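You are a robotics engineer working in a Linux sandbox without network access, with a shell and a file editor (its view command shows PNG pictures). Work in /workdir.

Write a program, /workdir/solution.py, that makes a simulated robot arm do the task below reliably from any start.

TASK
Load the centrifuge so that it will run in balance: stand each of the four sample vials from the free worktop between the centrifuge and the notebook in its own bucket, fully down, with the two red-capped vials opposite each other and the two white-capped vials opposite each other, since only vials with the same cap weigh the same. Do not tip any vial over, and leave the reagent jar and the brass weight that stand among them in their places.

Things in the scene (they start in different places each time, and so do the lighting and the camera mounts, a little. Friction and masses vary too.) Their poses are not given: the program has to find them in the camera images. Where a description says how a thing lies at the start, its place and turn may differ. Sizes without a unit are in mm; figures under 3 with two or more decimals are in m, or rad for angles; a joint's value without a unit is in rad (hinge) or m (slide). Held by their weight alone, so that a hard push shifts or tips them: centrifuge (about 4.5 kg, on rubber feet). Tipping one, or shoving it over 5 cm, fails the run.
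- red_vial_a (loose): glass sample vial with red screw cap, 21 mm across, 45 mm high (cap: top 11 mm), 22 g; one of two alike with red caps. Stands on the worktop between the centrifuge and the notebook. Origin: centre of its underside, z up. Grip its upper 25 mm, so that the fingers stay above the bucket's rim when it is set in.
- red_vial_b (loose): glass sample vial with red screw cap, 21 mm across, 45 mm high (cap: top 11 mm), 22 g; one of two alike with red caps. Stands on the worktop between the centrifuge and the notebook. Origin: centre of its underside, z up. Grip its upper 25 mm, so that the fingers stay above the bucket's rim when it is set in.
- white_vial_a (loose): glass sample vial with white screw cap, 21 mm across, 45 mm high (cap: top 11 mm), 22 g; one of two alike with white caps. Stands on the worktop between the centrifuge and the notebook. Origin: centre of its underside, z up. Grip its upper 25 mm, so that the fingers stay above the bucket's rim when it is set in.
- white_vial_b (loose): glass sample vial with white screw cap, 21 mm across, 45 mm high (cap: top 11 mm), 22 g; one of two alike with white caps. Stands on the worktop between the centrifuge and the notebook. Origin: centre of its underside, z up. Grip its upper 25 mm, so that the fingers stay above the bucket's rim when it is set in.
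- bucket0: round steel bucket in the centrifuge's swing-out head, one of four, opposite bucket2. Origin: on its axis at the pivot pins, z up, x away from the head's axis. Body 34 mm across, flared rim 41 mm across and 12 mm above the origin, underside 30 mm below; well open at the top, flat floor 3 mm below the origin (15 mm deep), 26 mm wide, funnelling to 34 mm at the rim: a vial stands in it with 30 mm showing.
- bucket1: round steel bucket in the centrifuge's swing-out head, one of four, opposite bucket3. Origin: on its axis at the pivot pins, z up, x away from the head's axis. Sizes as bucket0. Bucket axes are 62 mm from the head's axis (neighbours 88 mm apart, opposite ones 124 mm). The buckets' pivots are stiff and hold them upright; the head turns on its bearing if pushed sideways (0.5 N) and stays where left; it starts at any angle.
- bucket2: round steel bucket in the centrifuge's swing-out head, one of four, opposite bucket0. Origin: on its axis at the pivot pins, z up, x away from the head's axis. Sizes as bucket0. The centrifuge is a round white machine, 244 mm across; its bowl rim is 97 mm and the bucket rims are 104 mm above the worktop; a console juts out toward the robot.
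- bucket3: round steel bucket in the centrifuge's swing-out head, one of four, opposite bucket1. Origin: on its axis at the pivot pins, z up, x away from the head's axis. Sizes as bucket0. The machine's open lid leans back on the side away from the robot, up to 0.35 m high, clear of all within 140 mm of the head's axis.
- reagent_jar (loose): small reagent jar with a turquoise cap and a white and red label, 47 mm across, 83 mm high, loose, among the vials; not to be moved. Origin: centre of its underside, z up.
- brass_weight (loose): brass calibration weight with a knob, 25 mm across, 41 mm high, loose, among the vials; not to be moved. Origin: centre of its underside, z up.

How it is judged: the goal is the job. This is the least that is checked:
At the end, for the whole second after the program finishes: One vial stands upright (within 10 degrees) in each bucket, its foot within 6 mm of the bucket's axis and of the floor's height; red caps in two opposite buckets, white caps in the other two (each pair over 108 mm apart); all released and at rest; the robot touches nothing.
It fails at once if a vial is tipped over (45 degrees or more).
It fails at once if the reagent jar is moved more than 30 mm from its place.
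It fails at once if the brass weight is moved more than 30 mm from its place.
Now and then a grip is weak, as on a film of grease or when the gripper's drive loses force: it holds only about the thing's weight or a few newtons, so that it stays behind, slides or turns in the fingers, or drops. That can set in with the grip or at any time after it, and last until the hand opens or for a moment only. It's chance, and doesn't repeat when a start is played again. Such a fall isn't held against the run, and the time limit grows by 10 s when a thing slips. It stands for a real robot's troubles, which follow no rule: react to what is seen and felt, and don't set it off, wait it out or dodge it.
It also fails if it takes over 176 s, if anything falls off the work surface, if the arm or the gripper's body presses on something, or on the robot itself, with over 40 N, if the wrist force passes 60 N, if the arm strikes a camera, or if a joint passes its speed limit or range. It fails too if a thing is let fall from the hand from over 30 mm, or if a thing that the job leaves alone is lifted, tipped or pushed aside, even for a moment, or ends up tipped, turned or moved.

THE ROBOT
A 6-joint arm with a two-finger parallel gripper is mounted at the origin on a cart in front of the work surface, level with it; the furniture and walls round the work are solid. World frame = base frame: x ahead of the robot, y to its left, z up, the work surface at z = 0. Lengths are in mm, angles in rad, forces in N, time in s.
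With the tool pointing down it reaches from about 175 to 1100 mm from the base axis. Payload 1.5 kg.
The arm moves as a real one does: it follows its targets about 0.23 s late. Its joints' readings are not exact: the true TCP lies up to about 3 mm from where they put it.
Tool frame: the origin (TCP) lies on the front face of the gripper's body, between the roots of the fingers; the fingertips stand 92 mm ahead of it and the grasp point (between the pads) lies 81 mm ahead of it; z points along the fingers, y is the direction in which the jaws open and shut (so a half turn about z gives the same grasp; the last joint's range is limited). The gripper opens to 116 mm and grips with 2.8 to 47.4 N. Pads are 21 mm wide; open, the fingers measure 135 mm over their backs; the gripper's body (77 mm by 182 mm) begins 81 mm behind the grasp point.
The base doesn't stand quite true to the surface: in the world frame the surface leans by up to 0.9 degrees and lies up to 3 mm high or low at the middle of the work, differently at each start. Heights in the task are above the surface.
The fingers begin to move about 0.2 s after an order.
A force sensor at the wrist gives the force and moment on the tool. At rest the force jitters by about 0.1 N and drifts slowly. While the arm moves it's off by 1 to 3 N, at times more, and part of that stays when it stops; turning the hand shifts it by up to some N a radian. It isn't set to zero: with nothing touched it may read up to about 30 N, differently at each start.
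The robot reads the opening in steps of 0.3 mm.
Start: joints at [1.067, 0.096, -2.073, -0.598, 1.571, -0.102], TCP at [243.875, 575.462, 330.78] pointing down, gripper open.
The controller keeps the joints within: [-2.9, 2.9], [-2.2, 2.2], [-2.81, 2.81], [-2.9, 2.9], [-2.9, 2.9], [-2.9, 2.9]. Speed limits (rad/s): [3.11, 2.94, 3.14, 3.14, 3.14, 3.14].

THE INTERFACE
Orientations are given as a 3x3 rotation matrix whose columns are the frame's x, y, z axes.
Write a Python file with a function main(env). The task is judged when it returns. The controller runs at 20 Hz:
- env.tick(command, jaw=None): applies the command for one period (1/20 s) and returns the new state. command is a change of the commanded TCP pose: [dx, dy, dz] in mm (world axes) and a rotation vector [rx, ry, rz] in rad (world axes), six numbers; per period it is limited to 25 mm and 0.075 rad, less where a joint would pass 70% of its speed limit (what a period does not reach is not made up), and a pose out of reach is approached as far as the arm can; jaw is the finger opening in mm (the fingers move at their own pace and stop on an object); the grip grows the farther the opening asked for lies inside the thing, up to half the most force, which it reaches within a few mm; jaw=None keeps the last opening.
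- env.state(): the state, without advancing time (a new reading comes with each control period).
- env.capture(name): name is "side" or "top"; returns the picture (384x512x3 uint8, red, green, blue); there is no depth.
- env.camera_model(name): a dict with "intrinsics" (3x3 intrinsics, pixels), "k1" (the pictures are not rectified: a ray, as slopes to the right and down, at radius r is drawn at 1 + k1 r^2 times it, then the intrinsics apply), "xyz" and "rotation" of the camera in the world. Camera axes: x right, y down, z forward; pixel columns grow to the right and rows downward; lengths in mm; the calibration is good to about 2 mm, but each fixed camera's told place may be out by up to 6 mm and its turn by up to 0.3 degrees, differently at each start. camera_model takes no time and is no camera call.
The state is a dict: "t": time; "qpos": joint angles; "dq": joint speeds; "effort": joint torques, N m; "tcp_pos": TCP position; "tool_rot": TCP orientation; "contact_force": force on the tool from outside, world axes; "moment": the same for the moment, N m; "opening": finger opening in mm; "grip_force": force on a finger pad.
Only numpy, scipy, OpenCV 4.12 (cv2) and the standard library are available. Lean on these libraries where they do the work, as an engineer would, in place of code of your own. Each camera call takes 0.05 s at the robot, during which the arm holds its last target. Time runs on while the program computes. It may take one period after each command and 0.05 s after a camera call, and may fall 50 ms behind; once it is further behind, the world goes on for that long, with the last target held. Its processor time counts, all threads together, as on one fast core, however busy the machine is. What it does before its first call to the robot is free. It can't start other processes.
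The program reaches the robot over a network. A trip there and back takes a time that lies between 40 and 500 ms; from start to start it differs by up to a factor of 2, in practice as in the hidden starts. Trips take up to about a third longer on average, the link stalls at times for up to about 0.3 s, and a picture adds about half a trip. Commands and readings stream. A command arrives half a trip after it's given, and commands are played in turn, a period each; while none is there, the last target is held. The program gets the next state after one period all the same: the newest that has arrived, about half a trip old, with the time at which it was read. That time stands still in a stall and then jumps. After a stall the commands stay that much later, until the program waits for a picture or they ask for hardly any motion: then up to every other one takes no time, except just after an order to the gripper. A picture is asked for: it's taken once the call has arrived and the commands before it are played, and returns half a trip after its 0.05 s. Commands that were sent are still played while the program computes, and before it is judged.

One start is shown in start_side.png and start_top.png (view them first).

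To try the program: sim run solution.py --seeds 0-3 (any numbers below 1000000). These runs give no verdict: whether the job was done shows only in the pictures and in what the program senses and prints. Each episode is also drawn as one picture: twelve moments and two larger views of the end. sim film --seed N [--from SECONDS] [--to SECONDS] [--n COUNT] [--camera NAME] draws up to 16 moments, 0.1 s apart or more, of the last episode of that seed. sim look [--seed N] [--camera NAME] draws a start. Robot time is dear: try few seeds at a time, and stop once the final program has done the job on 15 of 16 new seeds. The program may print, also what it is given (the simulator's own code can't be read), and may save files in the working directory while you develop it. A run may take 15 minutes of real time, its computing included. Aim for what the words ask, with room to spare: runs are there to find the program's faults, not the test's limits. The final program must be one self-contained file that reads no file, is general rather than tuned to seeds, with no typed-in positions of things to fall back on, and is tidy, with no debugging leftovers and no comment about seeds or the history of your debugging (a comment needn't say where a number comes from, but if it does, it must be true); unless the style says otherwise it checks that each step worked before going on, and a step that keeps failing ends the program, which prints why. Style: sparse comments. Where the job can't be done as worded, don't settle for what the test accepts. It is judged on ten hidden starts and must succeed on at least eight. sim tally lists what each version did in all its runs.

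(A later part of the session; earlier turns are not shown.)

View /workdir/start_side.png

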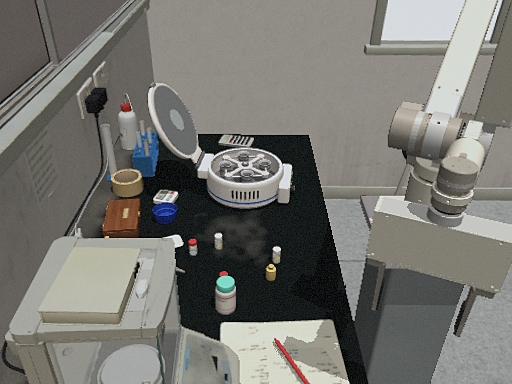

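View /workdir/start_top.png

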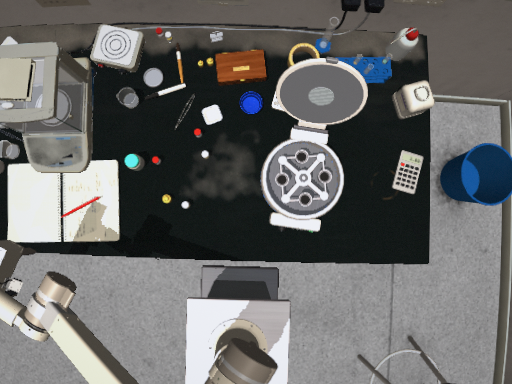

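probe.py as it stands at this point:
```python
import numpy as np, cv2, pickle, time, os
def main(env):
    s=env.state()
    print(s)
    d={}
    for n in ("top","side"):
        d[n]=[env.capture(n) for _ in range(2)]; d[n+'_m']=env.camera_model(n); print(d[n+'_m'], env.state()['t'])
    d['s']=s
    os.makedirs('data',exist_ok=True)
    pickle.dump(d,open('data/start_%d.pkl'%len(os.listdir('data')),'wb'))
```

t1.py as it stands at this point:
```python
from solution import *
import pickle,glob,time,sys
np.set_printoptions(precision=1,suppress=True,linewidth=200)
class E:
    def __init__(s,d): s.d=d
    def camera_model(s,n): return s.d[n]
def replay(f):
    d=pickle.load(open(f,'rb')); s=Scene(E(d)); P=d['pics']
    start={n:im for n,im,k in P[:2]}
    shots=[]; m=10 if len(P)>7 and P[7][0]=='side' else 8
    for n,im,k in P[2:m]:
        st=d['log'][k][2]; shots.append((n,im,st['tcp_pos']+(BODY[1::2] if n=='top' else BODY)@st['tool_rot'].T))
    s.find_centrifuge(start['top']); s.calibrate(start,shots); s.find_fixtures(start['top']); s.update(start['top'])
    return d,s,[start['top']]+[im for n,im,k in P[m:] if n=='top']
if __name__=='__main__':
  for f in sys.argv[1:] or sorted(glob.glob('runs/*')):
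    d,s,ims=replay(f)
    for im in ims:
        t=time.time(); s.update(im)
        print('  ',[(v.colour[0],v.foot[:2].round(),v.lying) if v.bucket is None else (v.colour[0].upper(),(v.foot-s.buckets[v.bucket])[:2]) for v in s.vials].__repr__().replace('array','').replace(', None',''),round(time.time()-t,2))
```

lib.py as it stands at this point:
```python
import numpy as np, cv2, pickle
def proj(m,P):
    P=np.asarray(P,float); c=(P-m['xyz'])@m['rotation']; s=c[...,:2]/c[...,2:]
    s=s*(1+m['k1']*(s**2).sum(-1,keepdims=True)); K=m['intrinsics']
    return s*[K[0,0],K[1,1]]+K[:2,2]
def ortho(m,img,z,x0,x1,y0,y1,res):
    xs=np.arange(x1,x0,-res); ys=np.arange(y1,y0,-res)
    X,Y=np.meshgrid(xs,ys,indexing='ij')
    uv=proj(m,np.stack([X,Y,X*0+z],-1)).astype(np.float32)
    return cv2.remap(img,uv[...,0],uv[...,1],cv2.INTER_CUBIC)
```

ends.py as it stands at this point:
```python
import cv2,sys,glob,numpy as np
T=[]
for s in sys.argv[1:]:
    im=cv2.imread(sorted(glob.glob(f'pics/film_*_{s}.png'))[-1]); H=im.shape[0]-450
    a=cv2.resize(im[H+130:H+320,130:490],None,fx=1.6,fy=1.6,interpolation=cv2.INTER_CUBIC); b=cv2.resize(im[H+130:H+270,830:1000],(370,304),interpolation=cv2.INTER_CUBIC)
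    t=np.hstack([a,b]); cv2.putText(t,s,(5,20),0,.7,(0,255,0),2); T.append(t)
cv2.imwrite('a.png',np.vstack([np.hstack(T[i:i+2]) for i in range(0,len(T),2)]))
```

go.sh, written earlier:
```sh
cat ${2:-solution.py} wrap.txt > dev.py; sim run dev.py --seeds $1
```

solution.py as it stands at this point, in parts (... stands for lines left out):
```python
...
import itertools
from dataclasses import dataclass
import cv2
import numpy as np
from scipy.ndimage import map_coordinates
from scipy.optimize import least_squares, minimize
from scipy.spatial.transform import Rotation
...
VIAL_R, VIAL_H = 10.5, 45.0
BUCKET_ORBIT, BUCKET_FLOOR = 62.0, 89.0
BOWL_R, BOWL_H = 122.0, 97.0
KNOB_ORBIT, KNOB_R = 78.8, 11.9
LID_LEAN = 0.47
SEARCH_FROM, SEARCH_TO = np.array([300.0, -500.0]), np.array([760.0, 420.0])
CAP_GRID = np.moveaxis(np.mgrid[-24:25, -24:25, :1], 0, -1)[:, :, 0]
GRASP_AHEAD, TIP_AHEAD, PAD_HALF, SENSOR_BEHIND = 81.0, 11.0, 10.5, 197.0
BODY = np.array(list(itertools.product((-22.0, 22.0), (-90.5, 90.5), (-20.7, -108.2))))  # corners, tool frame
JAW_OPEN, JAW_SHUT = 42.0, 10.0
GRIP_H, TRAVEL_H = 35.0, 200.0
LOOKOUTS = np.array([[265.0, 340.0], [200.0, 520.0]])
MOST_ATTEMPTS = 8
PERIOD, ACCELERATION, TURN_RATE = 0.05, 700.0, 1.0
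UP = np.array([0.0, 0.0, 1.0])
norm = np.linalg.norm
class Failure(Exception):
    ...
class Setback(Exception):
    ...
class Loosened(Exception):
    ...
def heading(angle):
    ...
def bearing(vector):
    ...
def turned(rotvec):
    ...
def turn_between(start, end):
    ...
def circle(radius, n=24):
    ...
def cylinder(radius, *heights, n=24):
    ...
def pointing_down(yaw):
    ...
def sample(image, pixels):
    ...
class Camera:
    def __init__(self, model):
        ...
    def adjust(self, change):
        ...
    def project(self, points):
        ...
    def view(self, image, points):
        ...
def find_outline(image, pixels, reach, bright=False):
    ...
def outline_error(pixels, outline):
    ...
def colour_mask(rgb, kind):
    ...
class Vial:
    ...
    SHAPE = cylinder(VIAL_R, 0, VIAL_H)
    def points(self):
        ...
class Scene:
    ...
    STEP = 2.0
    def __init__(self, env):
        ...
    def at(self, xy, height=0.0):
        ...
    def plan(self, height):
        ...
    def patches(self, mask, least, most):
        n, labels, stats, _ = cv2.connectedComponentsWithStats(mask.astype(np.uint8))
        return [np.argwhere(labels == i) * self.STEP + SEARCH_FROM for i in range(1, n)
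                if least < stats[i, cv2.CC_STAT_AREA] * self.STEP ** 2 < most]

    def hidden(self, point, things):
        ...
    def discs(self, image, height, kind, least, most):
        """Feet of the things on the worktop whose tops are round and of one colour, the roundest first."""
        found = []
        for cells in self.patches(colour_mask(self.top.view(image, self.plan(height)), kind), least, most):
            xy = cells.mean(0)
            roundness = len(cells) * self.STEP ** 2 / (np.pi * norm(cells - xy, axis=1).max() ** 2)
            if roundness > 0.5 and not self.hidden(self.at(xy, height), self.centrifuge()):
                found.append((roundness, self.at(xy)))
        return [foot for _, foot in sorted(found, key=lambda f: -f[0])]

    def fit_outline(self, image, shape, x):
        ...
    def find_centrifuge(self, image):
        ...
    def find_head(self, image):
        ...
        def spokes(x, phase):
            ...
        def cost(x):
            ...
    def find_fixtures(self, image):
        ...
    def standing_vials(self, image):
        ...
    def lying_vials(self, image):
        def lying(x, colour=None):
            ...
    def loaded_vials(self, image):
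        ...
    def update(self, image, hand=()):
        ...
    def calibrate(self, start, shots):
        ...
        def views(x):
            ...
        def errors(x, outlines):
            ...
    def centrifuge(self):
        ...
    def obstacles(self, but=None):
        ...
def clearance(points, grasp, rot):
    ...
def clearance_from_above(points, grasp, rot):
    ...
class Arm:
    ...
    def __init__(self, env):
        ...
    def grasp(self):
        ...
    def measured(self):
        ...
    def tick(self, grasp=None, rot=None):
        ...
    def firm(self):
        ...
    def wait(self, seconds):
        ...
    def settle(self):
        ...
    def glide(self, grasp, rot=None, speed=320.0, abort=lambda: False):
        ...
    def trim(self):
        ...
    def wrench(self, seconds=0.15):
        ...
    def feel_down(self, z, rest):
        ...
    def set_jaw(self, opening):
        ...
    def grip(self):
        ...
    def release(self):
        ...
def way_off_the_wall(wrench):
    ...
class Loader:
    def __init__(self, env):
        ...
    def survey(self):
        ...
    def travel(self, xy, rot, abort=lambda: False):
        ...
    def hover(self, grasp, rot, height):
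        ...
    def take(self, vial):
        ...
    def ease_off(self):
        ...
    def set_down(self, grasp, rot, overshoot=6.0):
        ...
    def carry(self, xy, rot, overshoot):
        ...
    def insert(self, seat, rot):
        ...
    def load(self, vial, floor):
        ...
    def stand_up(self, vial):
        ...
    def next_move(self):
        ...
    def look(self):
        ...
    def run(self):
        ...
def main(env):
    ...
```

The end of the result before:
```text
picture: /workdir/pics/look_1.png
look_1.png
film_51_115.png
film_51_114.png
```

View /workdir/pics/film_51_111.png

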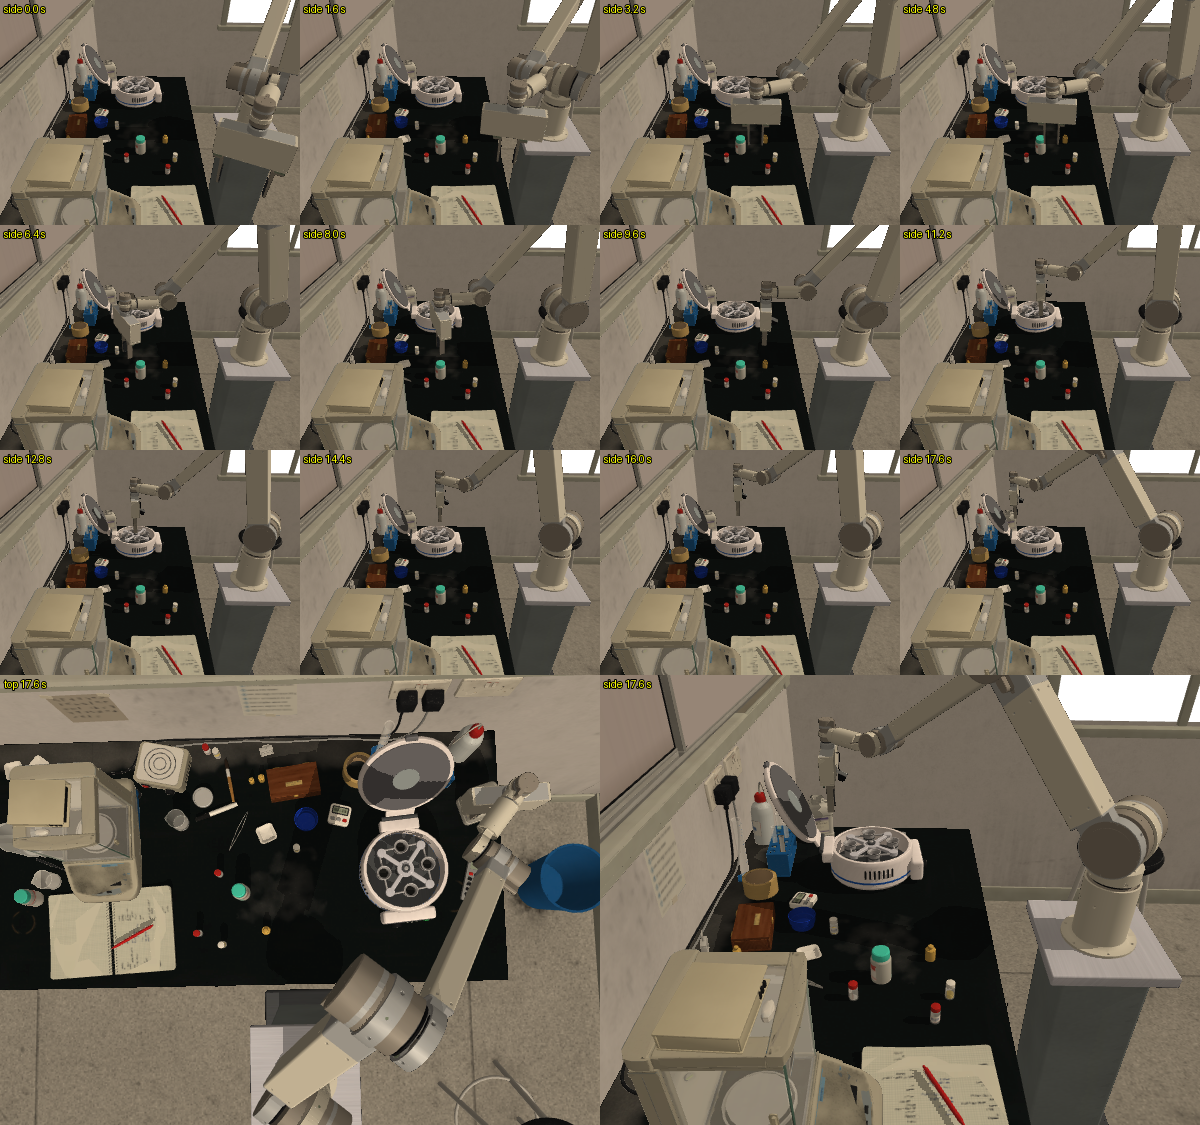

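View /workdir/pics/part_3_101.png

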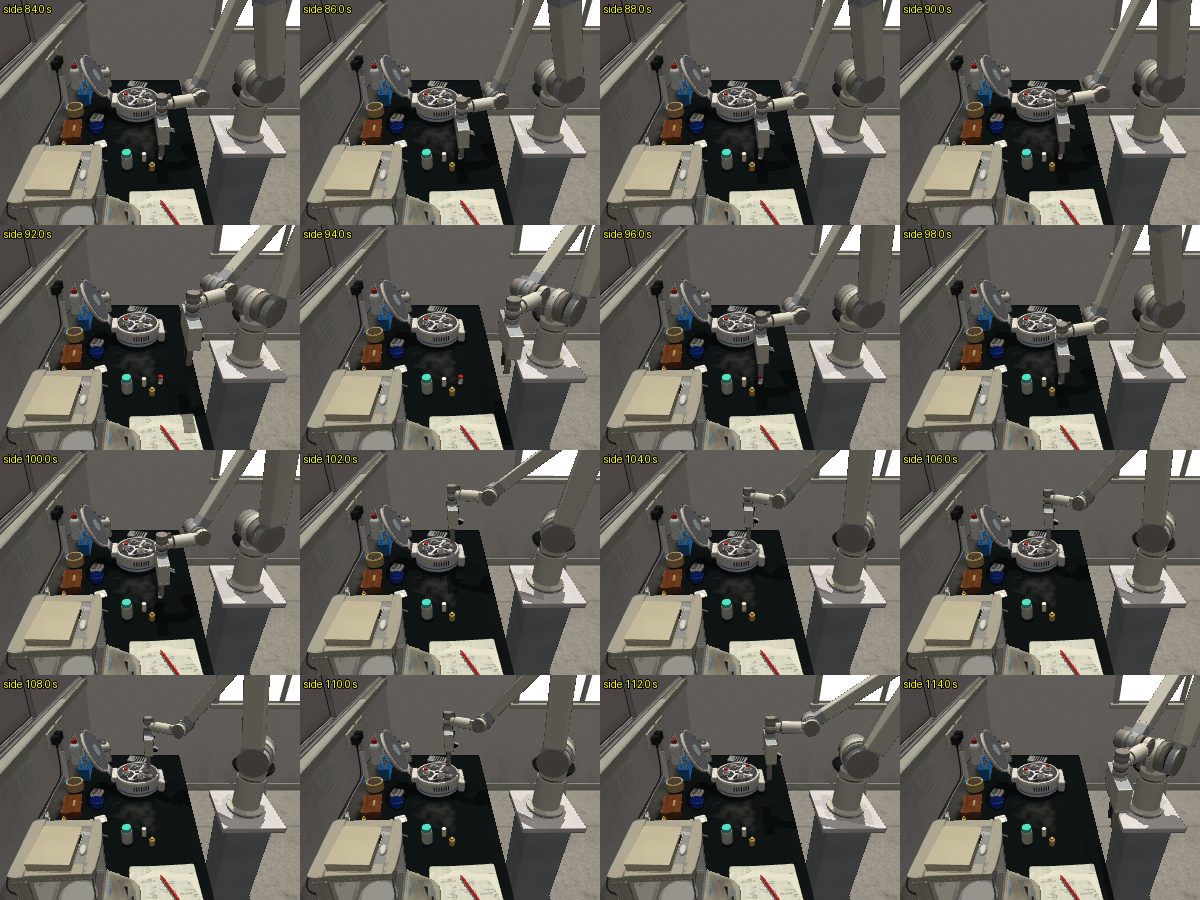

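```bash
cd /workdir; cp solution.py v1.py; (cat solution.py; printf '\ndef main(env):\n    L=Loader(env); L.survey(); L.look()\n') > x4.py; sh go.sh 110-111 x4.py; sim run probe.py --seeds 200-229 >/dev/null; python3 - <<'E'
import pickle,glob,numpy as np,cv2
from solution import *
class E:
    def __init__(s,d): s.d=d
    def camera_model(s,n): return s.d[n+'_m']
for i,f in enumerate(sorted(glob.glob('data/start_*'),key=lambda f:int(f[11:-4]))):
    d=pickle.load(open(f,'rb')); s=Scene(E(d)); im=d['top'][0]
    try:
        s.find_fixtures(im); s.update(im); r=[(v.colour[0],*v.foot[:2].round().tolist()) for v in s.vials]
    except Failure as e: r=e
    print(f,np.percentile(s.top.view(im,s.hub+BOWL_H*UP+circle(116,90)[None])[0],80,axis=0).round(),s.hub[:2].round(),r)
E
```

```text
seed 110: ran (21.66 s, 0.53 s of it while the program computed)
  peaks (forces smoothed over 0.04 s; joint_speed as a share of its limit): {'wrist_N': 0.79, 'joint_speed': 0.29}
  printed:
    runs/219615_368.06.pkl
seed 111: ran (24.65 s, 1.32 s of it while the program computed)
  peaks (forces smoothed over 0.04 s; joint_speed as a share of its limit): {'wrist_N': 0.81, 'joint_speed': 0.29}
  printed:
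    runs/219618_418.92.pkl
seed 110 drawn, picture: /workdir/pics/film_53_110.png
seed 111 drawn, picture: /workdir/pics/film_53_111.png
2 run
data/start_0.pkl [245. 243. 235.] [ 462. -280.] [('r', 623.0, 156.0), ('r', 404.0, 171.0), ('w', 527.0, 327.0), ('w', 521.0, -15.0)]
data/start_1.pkl [245. 242. 237.] [ 547. -233.] [('r', 506.0, 7.0), ('r', 604.0, 276.0), ('w', 466.0, 205.0), ('w', 518.0, 207.0)]
data/start_2.pkl [242. 237. 231.] [ 449. -239.] [('r', 596.0, 240.0), ('r', 489.0, 278.0), ('w', 586.0, 297.0), ('w', 563.0, 102.0)]
data/start_3.pkl [246. 244. 233.] [ 449. -197.] [('r', 585.0, 290.0), ('r', 540.0, 89.0), ('w', 623.0, 173.0), ('w', 521.0, 350.0)]
data/start_4.pkl [223. 222. 217.] [ 483. -192.] [('r', 536.0, 253.0), ('r', 459.0, 219.0), ('w', 593.0, 193.0), ('w', 647.0, 248.0)]
data/start_5.pkl [220. 216. 215.] [ 509. -143.] [('r', 599.0, 9.0), ('r', 541.0, 220.0), ('w', 555.0, 91.0), ('w', 572.0, 301.0)]
data/start_6.pkl [226. 220. 220.] [ 552. -174.] [('r', 669.0, -37.0), ('r', 583.0, 314.0), ('w', 436.0, 299.0), ('w', 449.0, 24.0)]
data/start_7.pkl [228. 226. 220.] [ 568. -312.] [('r', 505.0, 23.0), ('r', 425.0, 305.0), ('w', 495.0, 101.0), ('w', 588.0, 270.0)]
data/start_11.pkl [234. 233. 230.] [ 434. -238.] [('r', 576.0, 197.0), ('r', 418.0, 285.0), ('w', 439.0, 29.0), ('w', 509.0, 186.0)]
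data/start_12.pkl [243. 242. 236.] [ 415. -252.] [('r', 623.0, 5.0), ('r', 498.0, 211.0), ('w', 510.0, 294.0), ('w', 469.0, -31.0)]
data/start_13.pkl [250. 246. 238.] [ 551. -252.] [('r', 467.0, 92.0), ('r', 597.0, 192.0), ('w', 565.0, 314.0), ('w', 442.0, 313.0)]
data/start_14.pkl [220. 216. 214.] [ 577. -204.] [('r', 531.0, 21.0), ('r', 431.0, -32.0), ('w', 400.0, 266.0), ('w', 565.0, 297.0)]
data/start_15.pkl [235. 232. 229.] [ 478. -292.] [('r', 382.0, 327.0), ('r', 468.0, 167.0), ('w', 622.0, 100.0), ('w', 613.0, 251.0)]
data/start_16.pkl [245. 245. 239.] [ 561. -159.] [('r', 610.0, 206.0), ('r', 365.0, 265.0), ('w', 465.0, 147.0), ('w', 581.0, 278.0)]
data/start_17.pkl [226. 219. 211.] [ 558. -309.] [('r', 442.0, 147.0), ('r', 524.0, 218.0), ('w', 655.0, 163.0), ('w', 608.0, 195.0)]
data/start_18.pkl [242. 240. 234.] [ 471. -139.] [('r', 603.0, 235.0), ('r', 495.0, 44.0), ('w', 553.0, 210.0), ('w', 385.0, 284.0)]
data/start_19.pkl [243. 240. 234.] [ 486. -202.] [('r', 652.0, -29.0), ('r', 435.0, 129.0), ('w', 633.0, 188.0), ('w', 503.0, 300.0)]
data/start_20.pkl [240. 234. 230.] [ 445. -327.] [('r', 545.0, 305.0), ('r', 602.0, 216.0), ('w', 469.0, 308.0), ('w', 554.0, 54.0)]
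data/start_21.pkl [234. 227. 220.] [ 516. -139.] [('r', 648.0, 76.0), ('r', 528.0, 294.0), ('w', 676.0, 6.0), ('w', 431.0, 77.0)]
data/start_22.pkl [241. 238. 234.] [ 416. -279.] [('r', 424.0, 329.0), ('r', 586.0, 54.0), ('w', 450.0, 186.0), ('w', 549.0, 171.0)]
data/start_23.pkl [234. 231. 223.] [ 495. -247.] [('r', 571.0, 79.0), ('r', 428.0, 178.0), ('w', 498.0, 260.0), ('w', 432.0, 81.0)]
data/start_24.pkl [236. 231. 231.] [ 505. -171.] [('r', 645.0, 121.0), ('r', 553.0, 199.0), ('w', 585.0, 274.0), ('w', 573.0, 16.0)]
data/start_25.pkl [240. 233. 222.] [ 612. -254.] [('r', 496.0, 236.0), ('r', 575.0, 127.0), ('w', 468.0, 190.0), ('w', 449.0, 309.0)]
data/start_26.pkl [227. 222. 215.] [ 436. -309.] [('r', 579.0, 169.0), ('r', 531.0, 295.0), ('w', 519.0, 185.0), ('w', 647.0, 259.0)]
data/start_27.pkl [240. 235. 234.] [ 528. -319.] [('r', 399.0, 242.0), ('r', 474.0, 166.0), ('w', 480.0, 221.0), ('w', 550.0, -38.0)]
data/start_28.pkl [242. 241. 237.] [ 574. -242.] [('r', 632.0, 34.0), ('r', 521.0, 194.0), ('w', 590.0, 314.0), ('w', 535.0, 261.0)]
data/start_29.pkl [243. 243. 242.] [ 535. -147.] [('r', 557.0, 287.0), ('r', 448.0, 159.0), ('w', 497.0, 160.0), ('w', 504.0, 283.0)]
data/start_30.pkl [222. 219. 215.] [ 551. -262.] [('r', 609.0, 240.0), ('r', 573.0, 142.0), ('w', 479.0, 269.0), ('w', 621.0, 164.0)]
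data/start_31.pkl [222. 211. 200.] [ 596. -287.] [('r', 593.0, 308.0), ('r', 550.0, 15.0), ('w', 509.0, 339.0), ('w', 500.0, 5.0)]
data/start_32.pkl [228. 226. 223.] [ 452. -208.] [('r', 557.0, 231.0), ('r', 533.0, 185.0), ('w', 470.0, 71.0), ('w', 632.0, -27.0)]
data/start_33.pkl [242. 238. 232.] [ 560. -247.] [('r', 441.0, 300.0), ('r', 446.0, 85.0), ('w', 603.0, 86.0), ('w', 598.0, 186.0)]
data/start_34.pkl [232. 228. 224.] [ 476. -150.] [('r', 558.0, 189.0), ('r', 459.0, 127.0), ('w', 485.0, 211.0), ('w', 619.0, 133.0)]
data/start_35.pkl [236. 228. 216.] [ 482. -322.] [('r', 526.0, 202.0), ('r', 566.0, 83.0), ('w', 502.0, 263.0), ('w', 677.0, -39.0)]
data/start_36.pkl [239. 238. 231.] [ 457. -227.] [('r', 646.0, -4.0), ('r', 492.0, 163.0), ('w', 453.0, 88.0), ('w', 578.0, 344.0)]
data/start_37.pkl [233. 233. 226.] [ 562. -198.] [('r', 571.0, 314.0), ('r', 483.0, 177.0), ('w', 544.0, 106.0), ('w', 384.0, 275.0)]
data/start_38.pkl [243. 244. 239.] [ 456. -332.] [('r', 580.0, 251.0), ('r', 461.0, 205.0), ('w', 588.0, 305.0), ('w', 486.0, 111.0)]
data/start_39.pkl [244. 242. 237.] [ 483. -161.] [('r', 644.0, 259.0), ('r', 439.0, 133.0), ('w', 481.0, 238.0), ('w', 447.0, 67.0)]
data/start_40.pkl [227. 217. 203.] [ 533. -238.] [('r', 351.0, 329.0), ('r', 579.0, 296.0), ('w', 458.0, -11.0), ('w', 530.0, 147.0)]
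```

```bash
cd /workdir; cat > t7.py <<'E'
import dbg,sys
sys.modules['solution']=dbg
from t1 import *
from lib import ortho
T=[]
for f in ('runs/219615_368.06.pkl','runs/219618_418.92.pkl'):
    d,s,ims=replay(f); im=ims[0]
    print(np.percentile(s.top.view(im,s.hub+BOWL_H*UP+circle(116,90)[None])[0],80,axis=0),[(v.colour,v.foot) for v in s.vials])
    T.append(np.hstack([cv2.resize(d['pics'][k][1][60:290,100:460],None,fx=1.8,fy=1.8) for k in (0,4,8)]))
cv2.imwrite('a.png',np.vstack(T)[...,::-1])
E
python3 t7.py
```

View /workdir/a.png

```text
calib [ 5.6  0.7  0.5 -0.1 -3.1 -1.2 -2.6  0.6 -0.4  1.1  8.6  1.  -1.7 -3.8  3.   3.7 -1.6 -2.1] 0.2668903175887323 [94, 92, 97, 72, 97, 65, 87, 75, 110, 102, 38, 67, 40, 74, 37, 63, 40, 74]
[239. 234. 223.] [('red', array([549. , 138.1,   3. ])), ('red', array([497.7, 298.7,   2.5])), ('white', array([578.7,  39.5,   3.3])), ('white', array([383.1, 301. ,   2.1]))]
calib [-2.2  6.2  0.2 -2.2 -1.5  2.6 -3.3  0.2 -0.2  3.2  4.3  1.9 -2.6 -3.1  2.1 -1.4 -4.1 -1.7] 0.21666345569349232 [34, 100, 44, 67, 97, 68, 62, 59, 106, 84, 40, 71, 40, 74, 38, 62, 38, 71]
[254. 251. 248.] [('red', array([600.9, 239.7,   1.2])), ('red', array([426.2, 302.6,   1.2])), ('white', array([669.8,   7.8,   2. ])), ('white', array([391.1, 232. ,   1.5])), ('white', array([ 731.7, -497. ,    4. ]))]
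```

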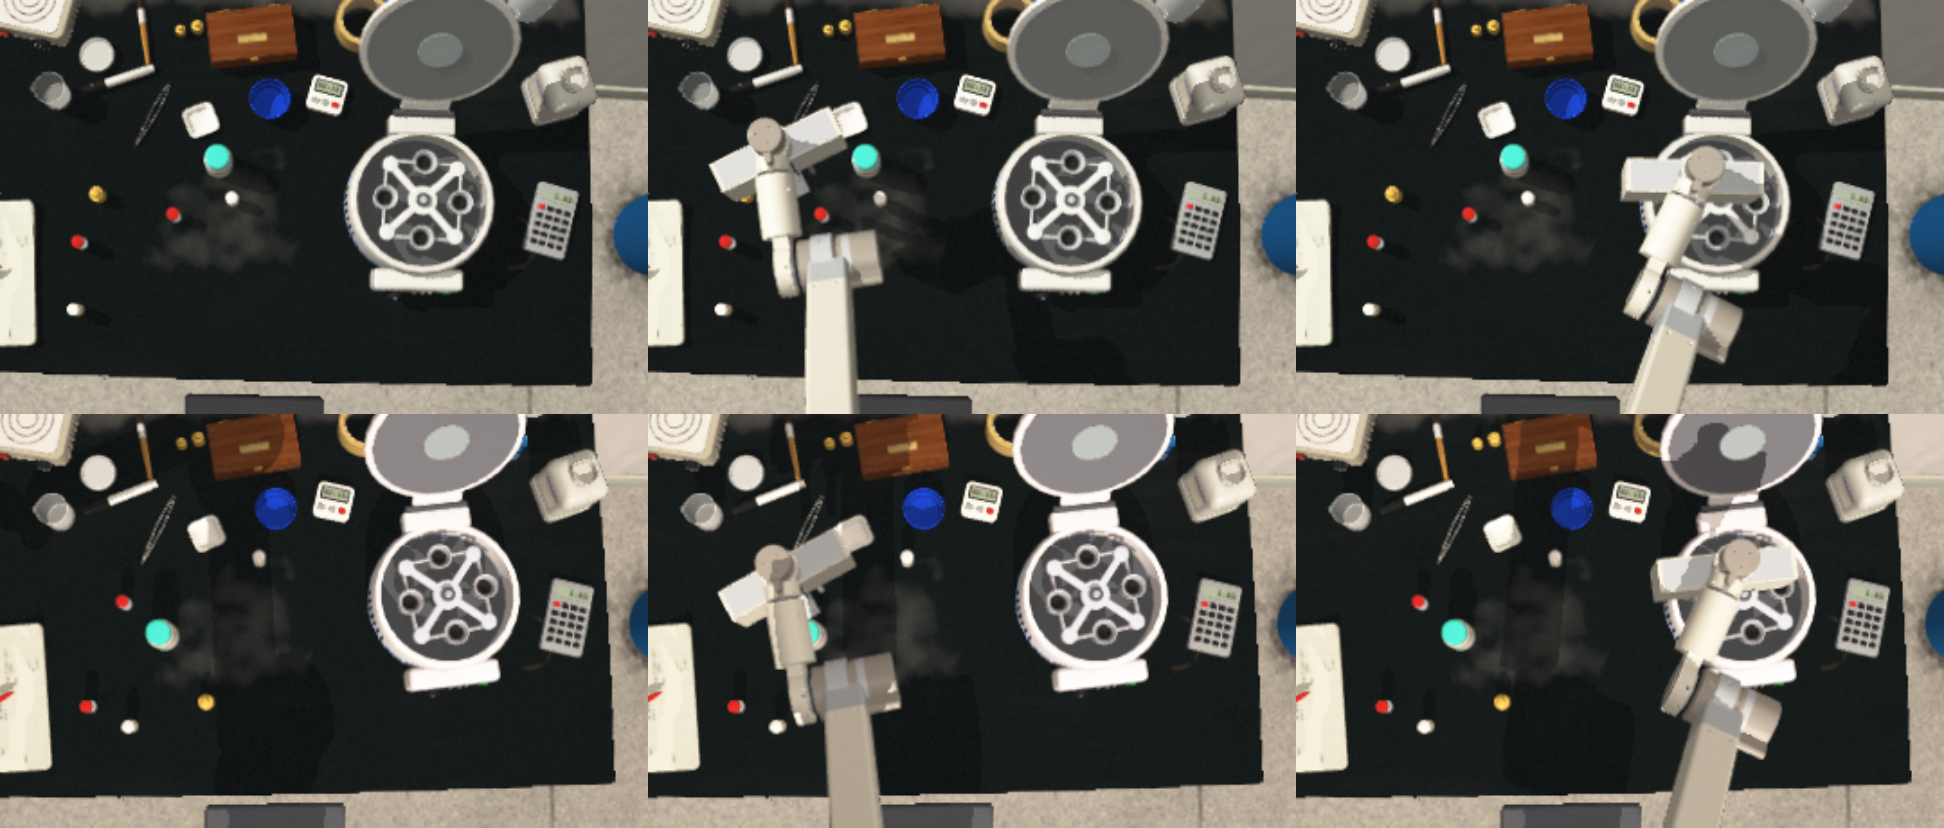

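```bash
cd /workdir; python3 - <<'E'
s=open('dbg.py').read()
def rep(a,b):
    global s
    assert s.count(a)==1,a
    s=s.replace(a,b)
rep('''        return [np.argwhere(labels == i) * self.STEP + SEARCH_FROM for i in range(1, n)
                if least <''','''        cut_off = np.r_[labels[[0, -1]].ravel(), labels[:, [0, -1]].ravel()]
        return [np.argwhere(labels == i) * self.STEP + SEARCH_FROM for i in np.setdiff1d(range(1, n), cut_off)
                if least <''')
rep('''            if roundness > 0.5 and not self.hidden(self.at(xy, height), self.centrifuge()):
''','''            top = self.at(xy, height)
            middle, around = sample(image.max(2), self.top.project(top + np.array([circle(3), circle(32)])))
            stands_free = np.median(around) < 0.6 * middle.mean()
            if roundness > 0.5 and stands_free and not self.hidden(top, self.centrifuge()):
''')
open('dbg.py','w').write(s)
open('solution.py','w').write(''.join(l for l in s.splitlines(True) if '# DBG' not in l))
E
python3 - <<'E'
import sys; sys.path.insert(0,'/workdir')
from t1 import *
bad=n=0
def chk(s,im,hand,f):
    global bad,n
    s.vials=[]; s.update(im,hand); n+=1
    g=[v for v in s.standing_vials(cv2.convertScaleAbs(im,alpha=1.7)) if not s.hidden(v.foot+VIAL_H*UP,list(hand)+s.bystanders+[u.points() for u in s.vials])]
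    if sorted(v.colour for v in s.vials)!=['red','red','white','white'] or g: bad+=1; print(f,s.vials,g)
for f in sorted(glob.glob('runs/*')):
    d,s,ims=replay(f)
    for _,im,k in [p for p in d['pics'] if any(p[1] is i for i in ims)]:
        st=d['log'][max(k-1,0)][2]; chk(s,im,[st['tcp_pos']+(BODY*[1.5,1.1,1])@st['tool_rot'].T],f)
for f in glob.glob('data/start_*'):
    d=pickle.load(open(f,'rb')); s=Scene(E({k:d[k+'_m'] for k in ('top','side')})); s.find_fixtures(d['top'][0]); chk(s,d['top'][0],[],f)
print(n,'pictures',bad,'bad')
E
awk 'length>120' solution.py
```

```text
147 pictures 0 bad
```

```bash
cd /workdir; sim run solution.py --seeds 111 | grep -v drawn;  sim run solution.py --seeds 300-307 | grep -v drawn; python3 ends.py 300 301 302 303 304 305 306 307 111 111
```

View /workdir/a.png

```text
seed 111: ran (104.09 s, 1.07 s of it while the program computed)
  peaks (forces smoothed over 0.04 s; joint_speed as a share of its limit): {'wrist_N': 16.19, 'joint_speed': 0.29}
  printed:
    All four vials are seen in their buckets, with like caps opposite.
1 run
seed 300: ran (100.64 s, 0.83 s of it while the program computed)
  peaks (forces smoothed over 0.04 s; joint_speed as a share of its limit): {'wrist_N': 14.53, 'joint_speed': 0.29}
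  printed:
    All four vials are seen in their buckets, with like caps opposite.
seed 301: ran (108.33 s, 0.78 s of it while the program computed)
  peaks (forces smoothed over 0.04 s; joint_speed as a share of its limit): {'wrist_N': 16.14, 'joint_speed': 0.33}
  printed:
    All four vials are seen in their buckets, with like caps opposite.
seed 302: ran (107.52 s, 1.01 s of it while the program computed)
  peaks (forces smoothed over 0.04 s; joint_speed as a share of its limit): {'wrist_N': 15.77, 'joint_speed': 0.29}
  printed:
    All four vials are seen in their buckets, with like caps opposite.
seed 303: ran (106.48 s, 0.99 s of it while the program computed)
  peaks (forces smoothed over 0.04 s; joint_speed as a share of its limit): {'wrist_N': 14.88, 'joint_speed': 0.31}
  printed:
    All four vials are seen in their buckets, with like caps opposite.
seed 304: ran (104.56 s, 0.75 s of it while the program computed)
  peaks (forces smoothed over 0.04 s; joint_speed as a share of its limit): {'wrist_N': 17.43, 'joint_speed': 0.3}
  printed:
    All four vials are seen in their buckets, with like caps opposite.
seed 305: ran (98.48 s, 0.82 s of it while the program computed)
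  peaks (forces smoothed over 0.04 s; joint_speed as a share of its limit): {'wrist_N': 14.06, 'joint_speed': 0.29}
  printed:
    All four vials are seen in their buckets, with like caps opposite.
seed 306: ran (104.37 s, 1.02 s of it while the program computed)
  peaks (forces smoothed over 0.04 s; joint_speed as a share of its limit): {'wrist_N': 16.53, 'joint_speed': 0.35}
  printed:
    All four vials are seen in their buckets, with like caps opposite.
seed 307: ran (100.0 s, 0.92 s of it while the program computed)
  peaks (forces smoothed over 0.04 s; joint_speed as a share of its limit): {'wrist_N': 14.17, 'joint_speed': 0.3}
  printed:
    All four vials are seen in their buckets, with like caps opposite.
8 run
```

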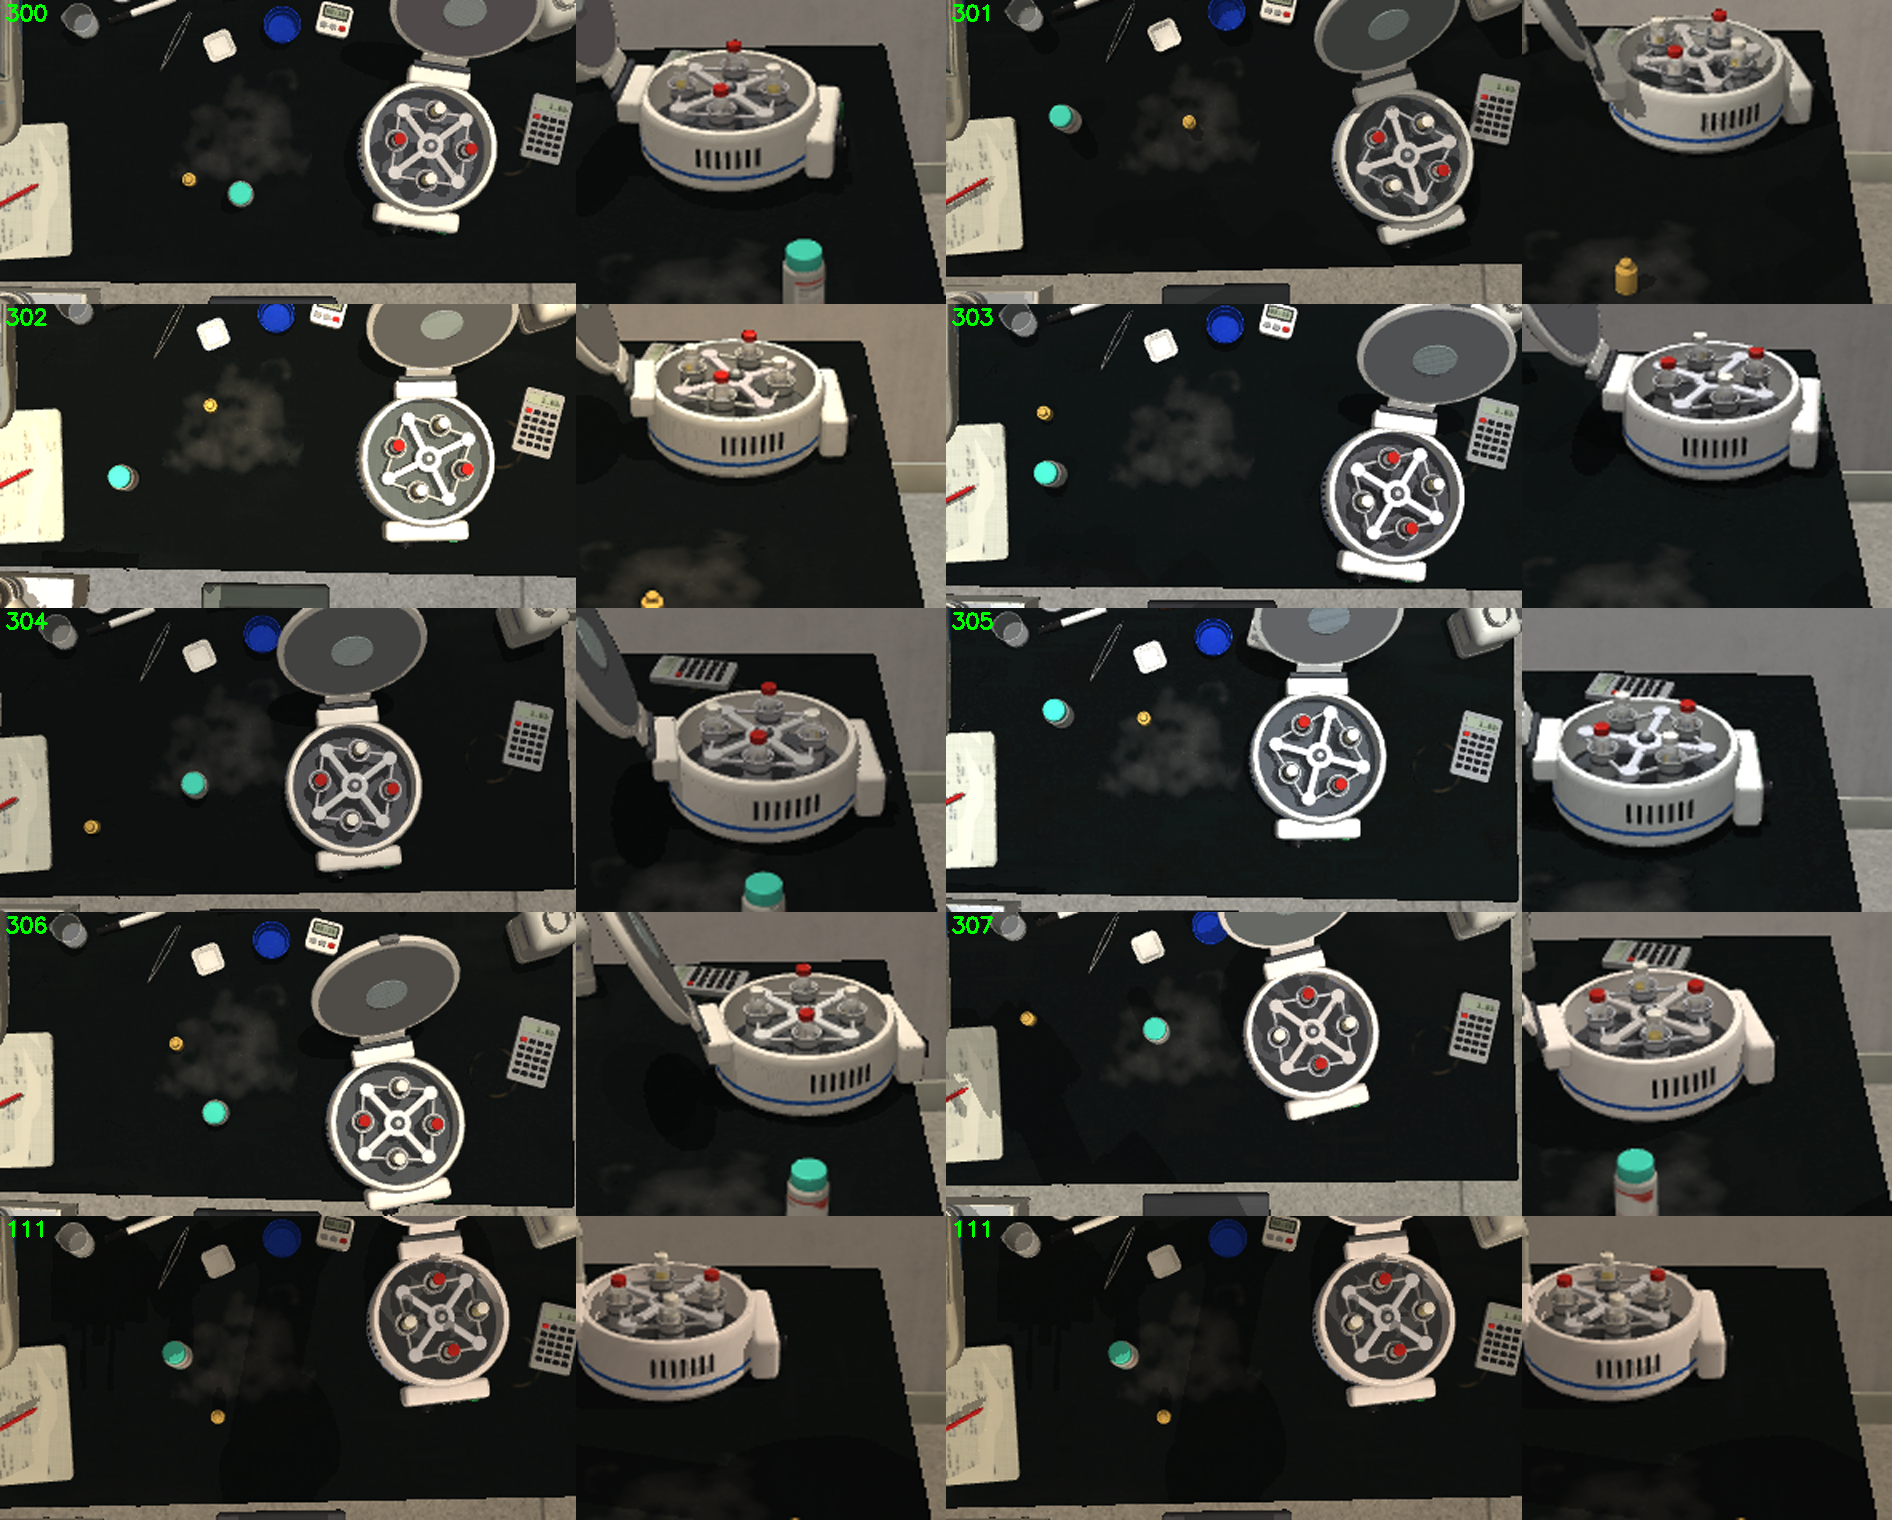

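```bash
cd /workdir; sim tally | tail -20; ls pics | grep -E '_3(0|1)[0-9]\.png'; grep -c DBG solution.py; grep -c cut_off solution.py
```

```text
versions 1-2: 39 runs
version 3, probe3.py: 2 runs, on seeds 4-5; peak wrist force 1 N, highest fall 0 mm, largest shift of a thing to be left alone 0 mm
version 4, dev.py: 2 runs, on seeds 0-1; peak wrist force 18 N, highest fall 0 mm, largest shift of a thing to be left alone 0 mm
version 5, dev.py: 8 runs, on seeds 2-9; peak wrist force 28 N, highest fall 0 mm, largest shift of a thing to be left alone 0 mm
version 6, dev.py: 1 runs, on seeds 9; peak wrist force 61 N, highest fall 0 mm, largest shift of a thing to be left alone 0 mm
version 7, dev.py: 1 runs, on seeds 9; peak wrist force 52 N, highest fall 4 mm, largest shift of a thing to be left alone 0 mm
version 8, dev.py: 1 runs, on seeds 10; peak wrist force 1 N, highest fall 4 mm, largest shift of a thing to be left alone 0 mm
version 9, dev.py: 1 runs, on seeds 10; peak wrist force 18 N, highest fall 2 mm, largest shift of a thing to be left alone 0 mm
version 10, dev.py: 8 runs, on seeds 11-18; peak wrist force 16 N, highest fall 0 mm, largest shift of a thing to be left alone 0 mm
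version 11, dev.py: 2 runs, on seeds 18-19; peak wrist force 28 N, highest fall 0 mm, largest shift of a thing to be left alone 0 mm
version 12, solution.py: 16 runs, on seeds 100-115; peak wrist force 61 N, highest fall 0 mm, largest shift of a thing to be left alone 0 mm
version 13, dev.py: 2 runs, on seeds 110-111; peak wrist force 1 N, highest fall 0 mm, largest shift of a thing to be left alone 0 mm
version 14, solution.py as it stands: 9 runs, on seeds 111,300-307; peak wrist force 17 N, highest fall 0 mm, largest shift of a thing to be left alone 0 mm
film_92_300.png
film_92_301.png
film_92_302.png
film_92_303.png
film_92_304.png
film_92_305.png
film_92_306.png
film_92_307.png
0
2
```

```bash
cd /workdir; sim run solution.py --seeds 308-315 | grep -v drawn; python3 ends.py 308 309 310 311 312 313 314 315; sim tally | tail -1
```

View /workdir/a.png

```text
seed 308: ran (103.1 s, 1.18 s of it while the program computed)
  peaks (forces smoothed over 0.04 s; joint_speed as a share of its limit): {'wrist_N': 14.09, 'joint_speed': 0.39}
  printed:
    All four vials are seen in their buckets, with like caps opposite.
seed 309: ran (119.48 s, 0.91 s of it while the program computed)
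  peaks (forces smoothed over 0.04 s; joint_speed as a share of its limit): {'wrist_N': 22.08, 'joint_speed': 0.29}
  printed:
    Trying again: the grip gave, so the vial was put back.
    All four vials are seen in their buckets, with like caps opposite.
seed 310: ran (98.43 s, 0.91 s of it while the program computed)
  peaks (forces smoothed over 0.04 s; joint_speed as a share of its limit): {'wrist_N': 14.65, 'joint_speed': 0.35}
  printed:
    All four vials are seen in their buckets, with like caps opposite.
seed 311: ran (97.66 s, 1.07 s of it while the program computed)
  peaks (forces smoothed over 0.04 s; joint_speed as a share of its limit): {'wrist_N': 18.74, 'joint_speed': 0.31}
  printed:
    All four vials are seen in their buckets, with like caps opposite.
seed 312: ran (115.77 s, 1.27 s of it while the program computed)
  peaks (forces smoothed over 0.04 s; joint_speed as a share of its limit): {'wrist_N': 13.17, 'joint_speed': 0.29}
  printed:
    Trying again: the grip gave, so the vial was put back.
    All four vials are seen in their buckets, with like caps opposite.
seed 313: ran (98.77 s, 1.16 s of it while the program computed)
  peaks (forces smoothed over 0.04 s; joint_speed as a share of its limit): {'wrist_N': 16.0, 'joint_speed': 0.3}
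  printed:
    All four vials are seen in their buckets, with like caps opposite.
seed 314: ran (100.13 s, 0.83 s of it while the program computed)
  peaks (forces smoothed over 0.04 s; joint_speed as a share of its limit): {'wrist_N': 13.65, 'joint_speed': 0.28}
  printed:
    All four vials are seen in their buckets, with like caps opposite.
seed 315: ran (141.92 s, 1.33 s of it while the program computed)
  peaks (forces smoothed over 0.04 s; joint_speed as a share of its limit): {'wrist_N': 17.99, 'joint_speed': 0.29}
  printed:
    Trying again: the grip gave, so the vial was put back.
    Trying again: the grip gave, so the vial was put back.
    All four vials are seen in their buckets, with like caps opposite.
8 run
version 14, solution.py as it stands: 17 runs, on seeds 111,300-315; peak wrist force 22 N, highest fall 0 mm, largest shift of a thing to be left alone 0 mm
```

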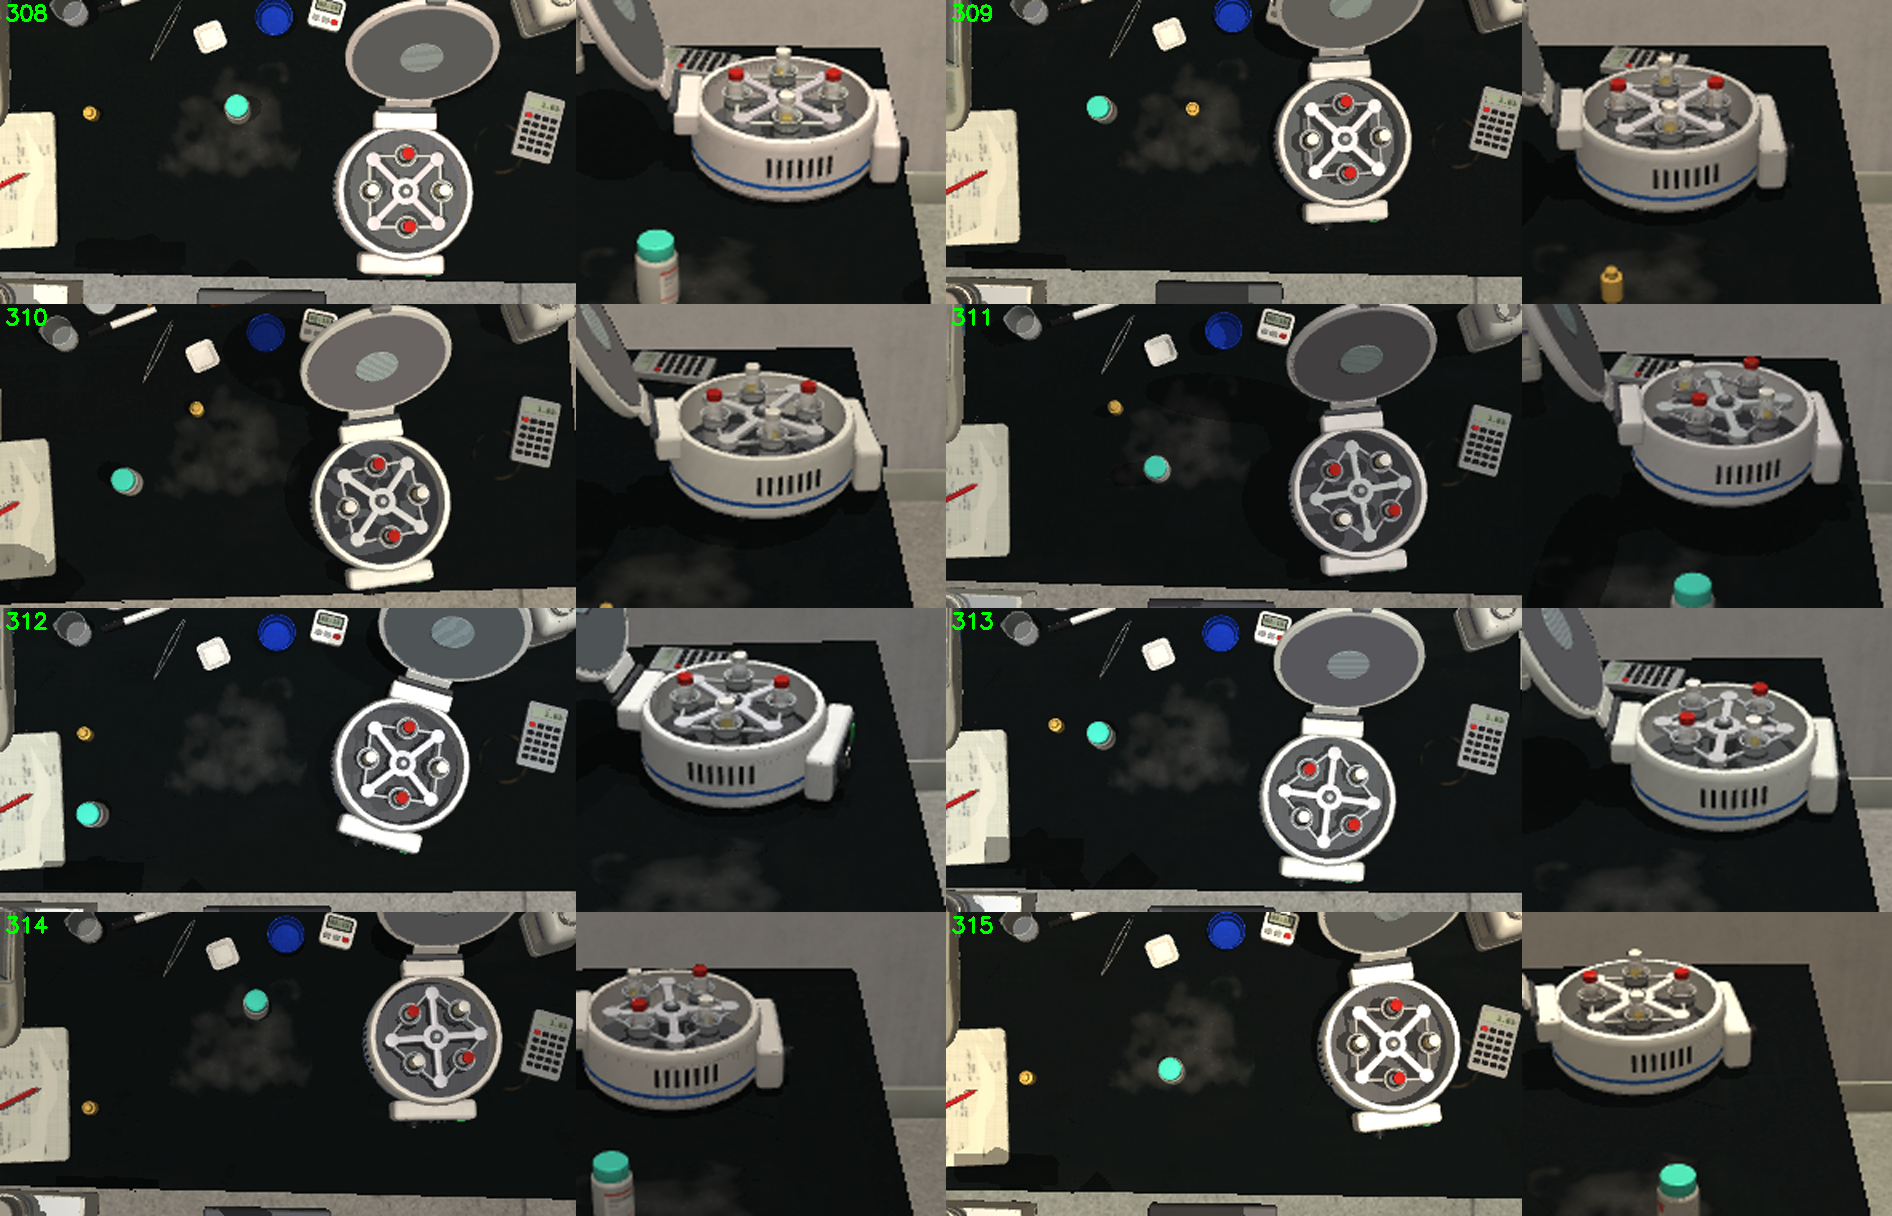

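```bash
cd /workdir; grep -nE '^(import|from) |#|print\(|open\(|seed' solution.py; wc -l solution.py
```

```text
6:import itertools
7:from dataclasses import dataclass
9:import cv2
10:import numpy as np
11:from scipy.ndimage import map_coordinates
12:from scipy.optimize import least_squares, minimize
13:from scipy.spatial.transform import Rotation
15:# Lengths are in mm, heights above the worktop.
25:BODY = np.array(list(itertools.product((-22.0, 22.0), (-90.5, 90.5), (-20.7, -108.2))))  # corners, tool frame
150:    lying: float | None = None  # bearing from foot to cap
317:        for gain in (1.0, 1.7):  # the second pass is for caps in shadow
321:                    # An untouched vial keeps its earlier place, which a shadow cannot skew.
474:            # The command never leads the arm by much, so a late reading cannot build up force.
642:        # From beyond the vial the last joint's range calls for the other half turn of the hand,
643:        # which leaves the bracket underneath after the swing, so the slant is shared more evenly.
714:                return print("All four vials are seen in their buckets, with like caps opposite.")
724:                print(f"Trying again: {why}.")
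733:        print(f"Stopped: {why}.")
733 solution.py
```

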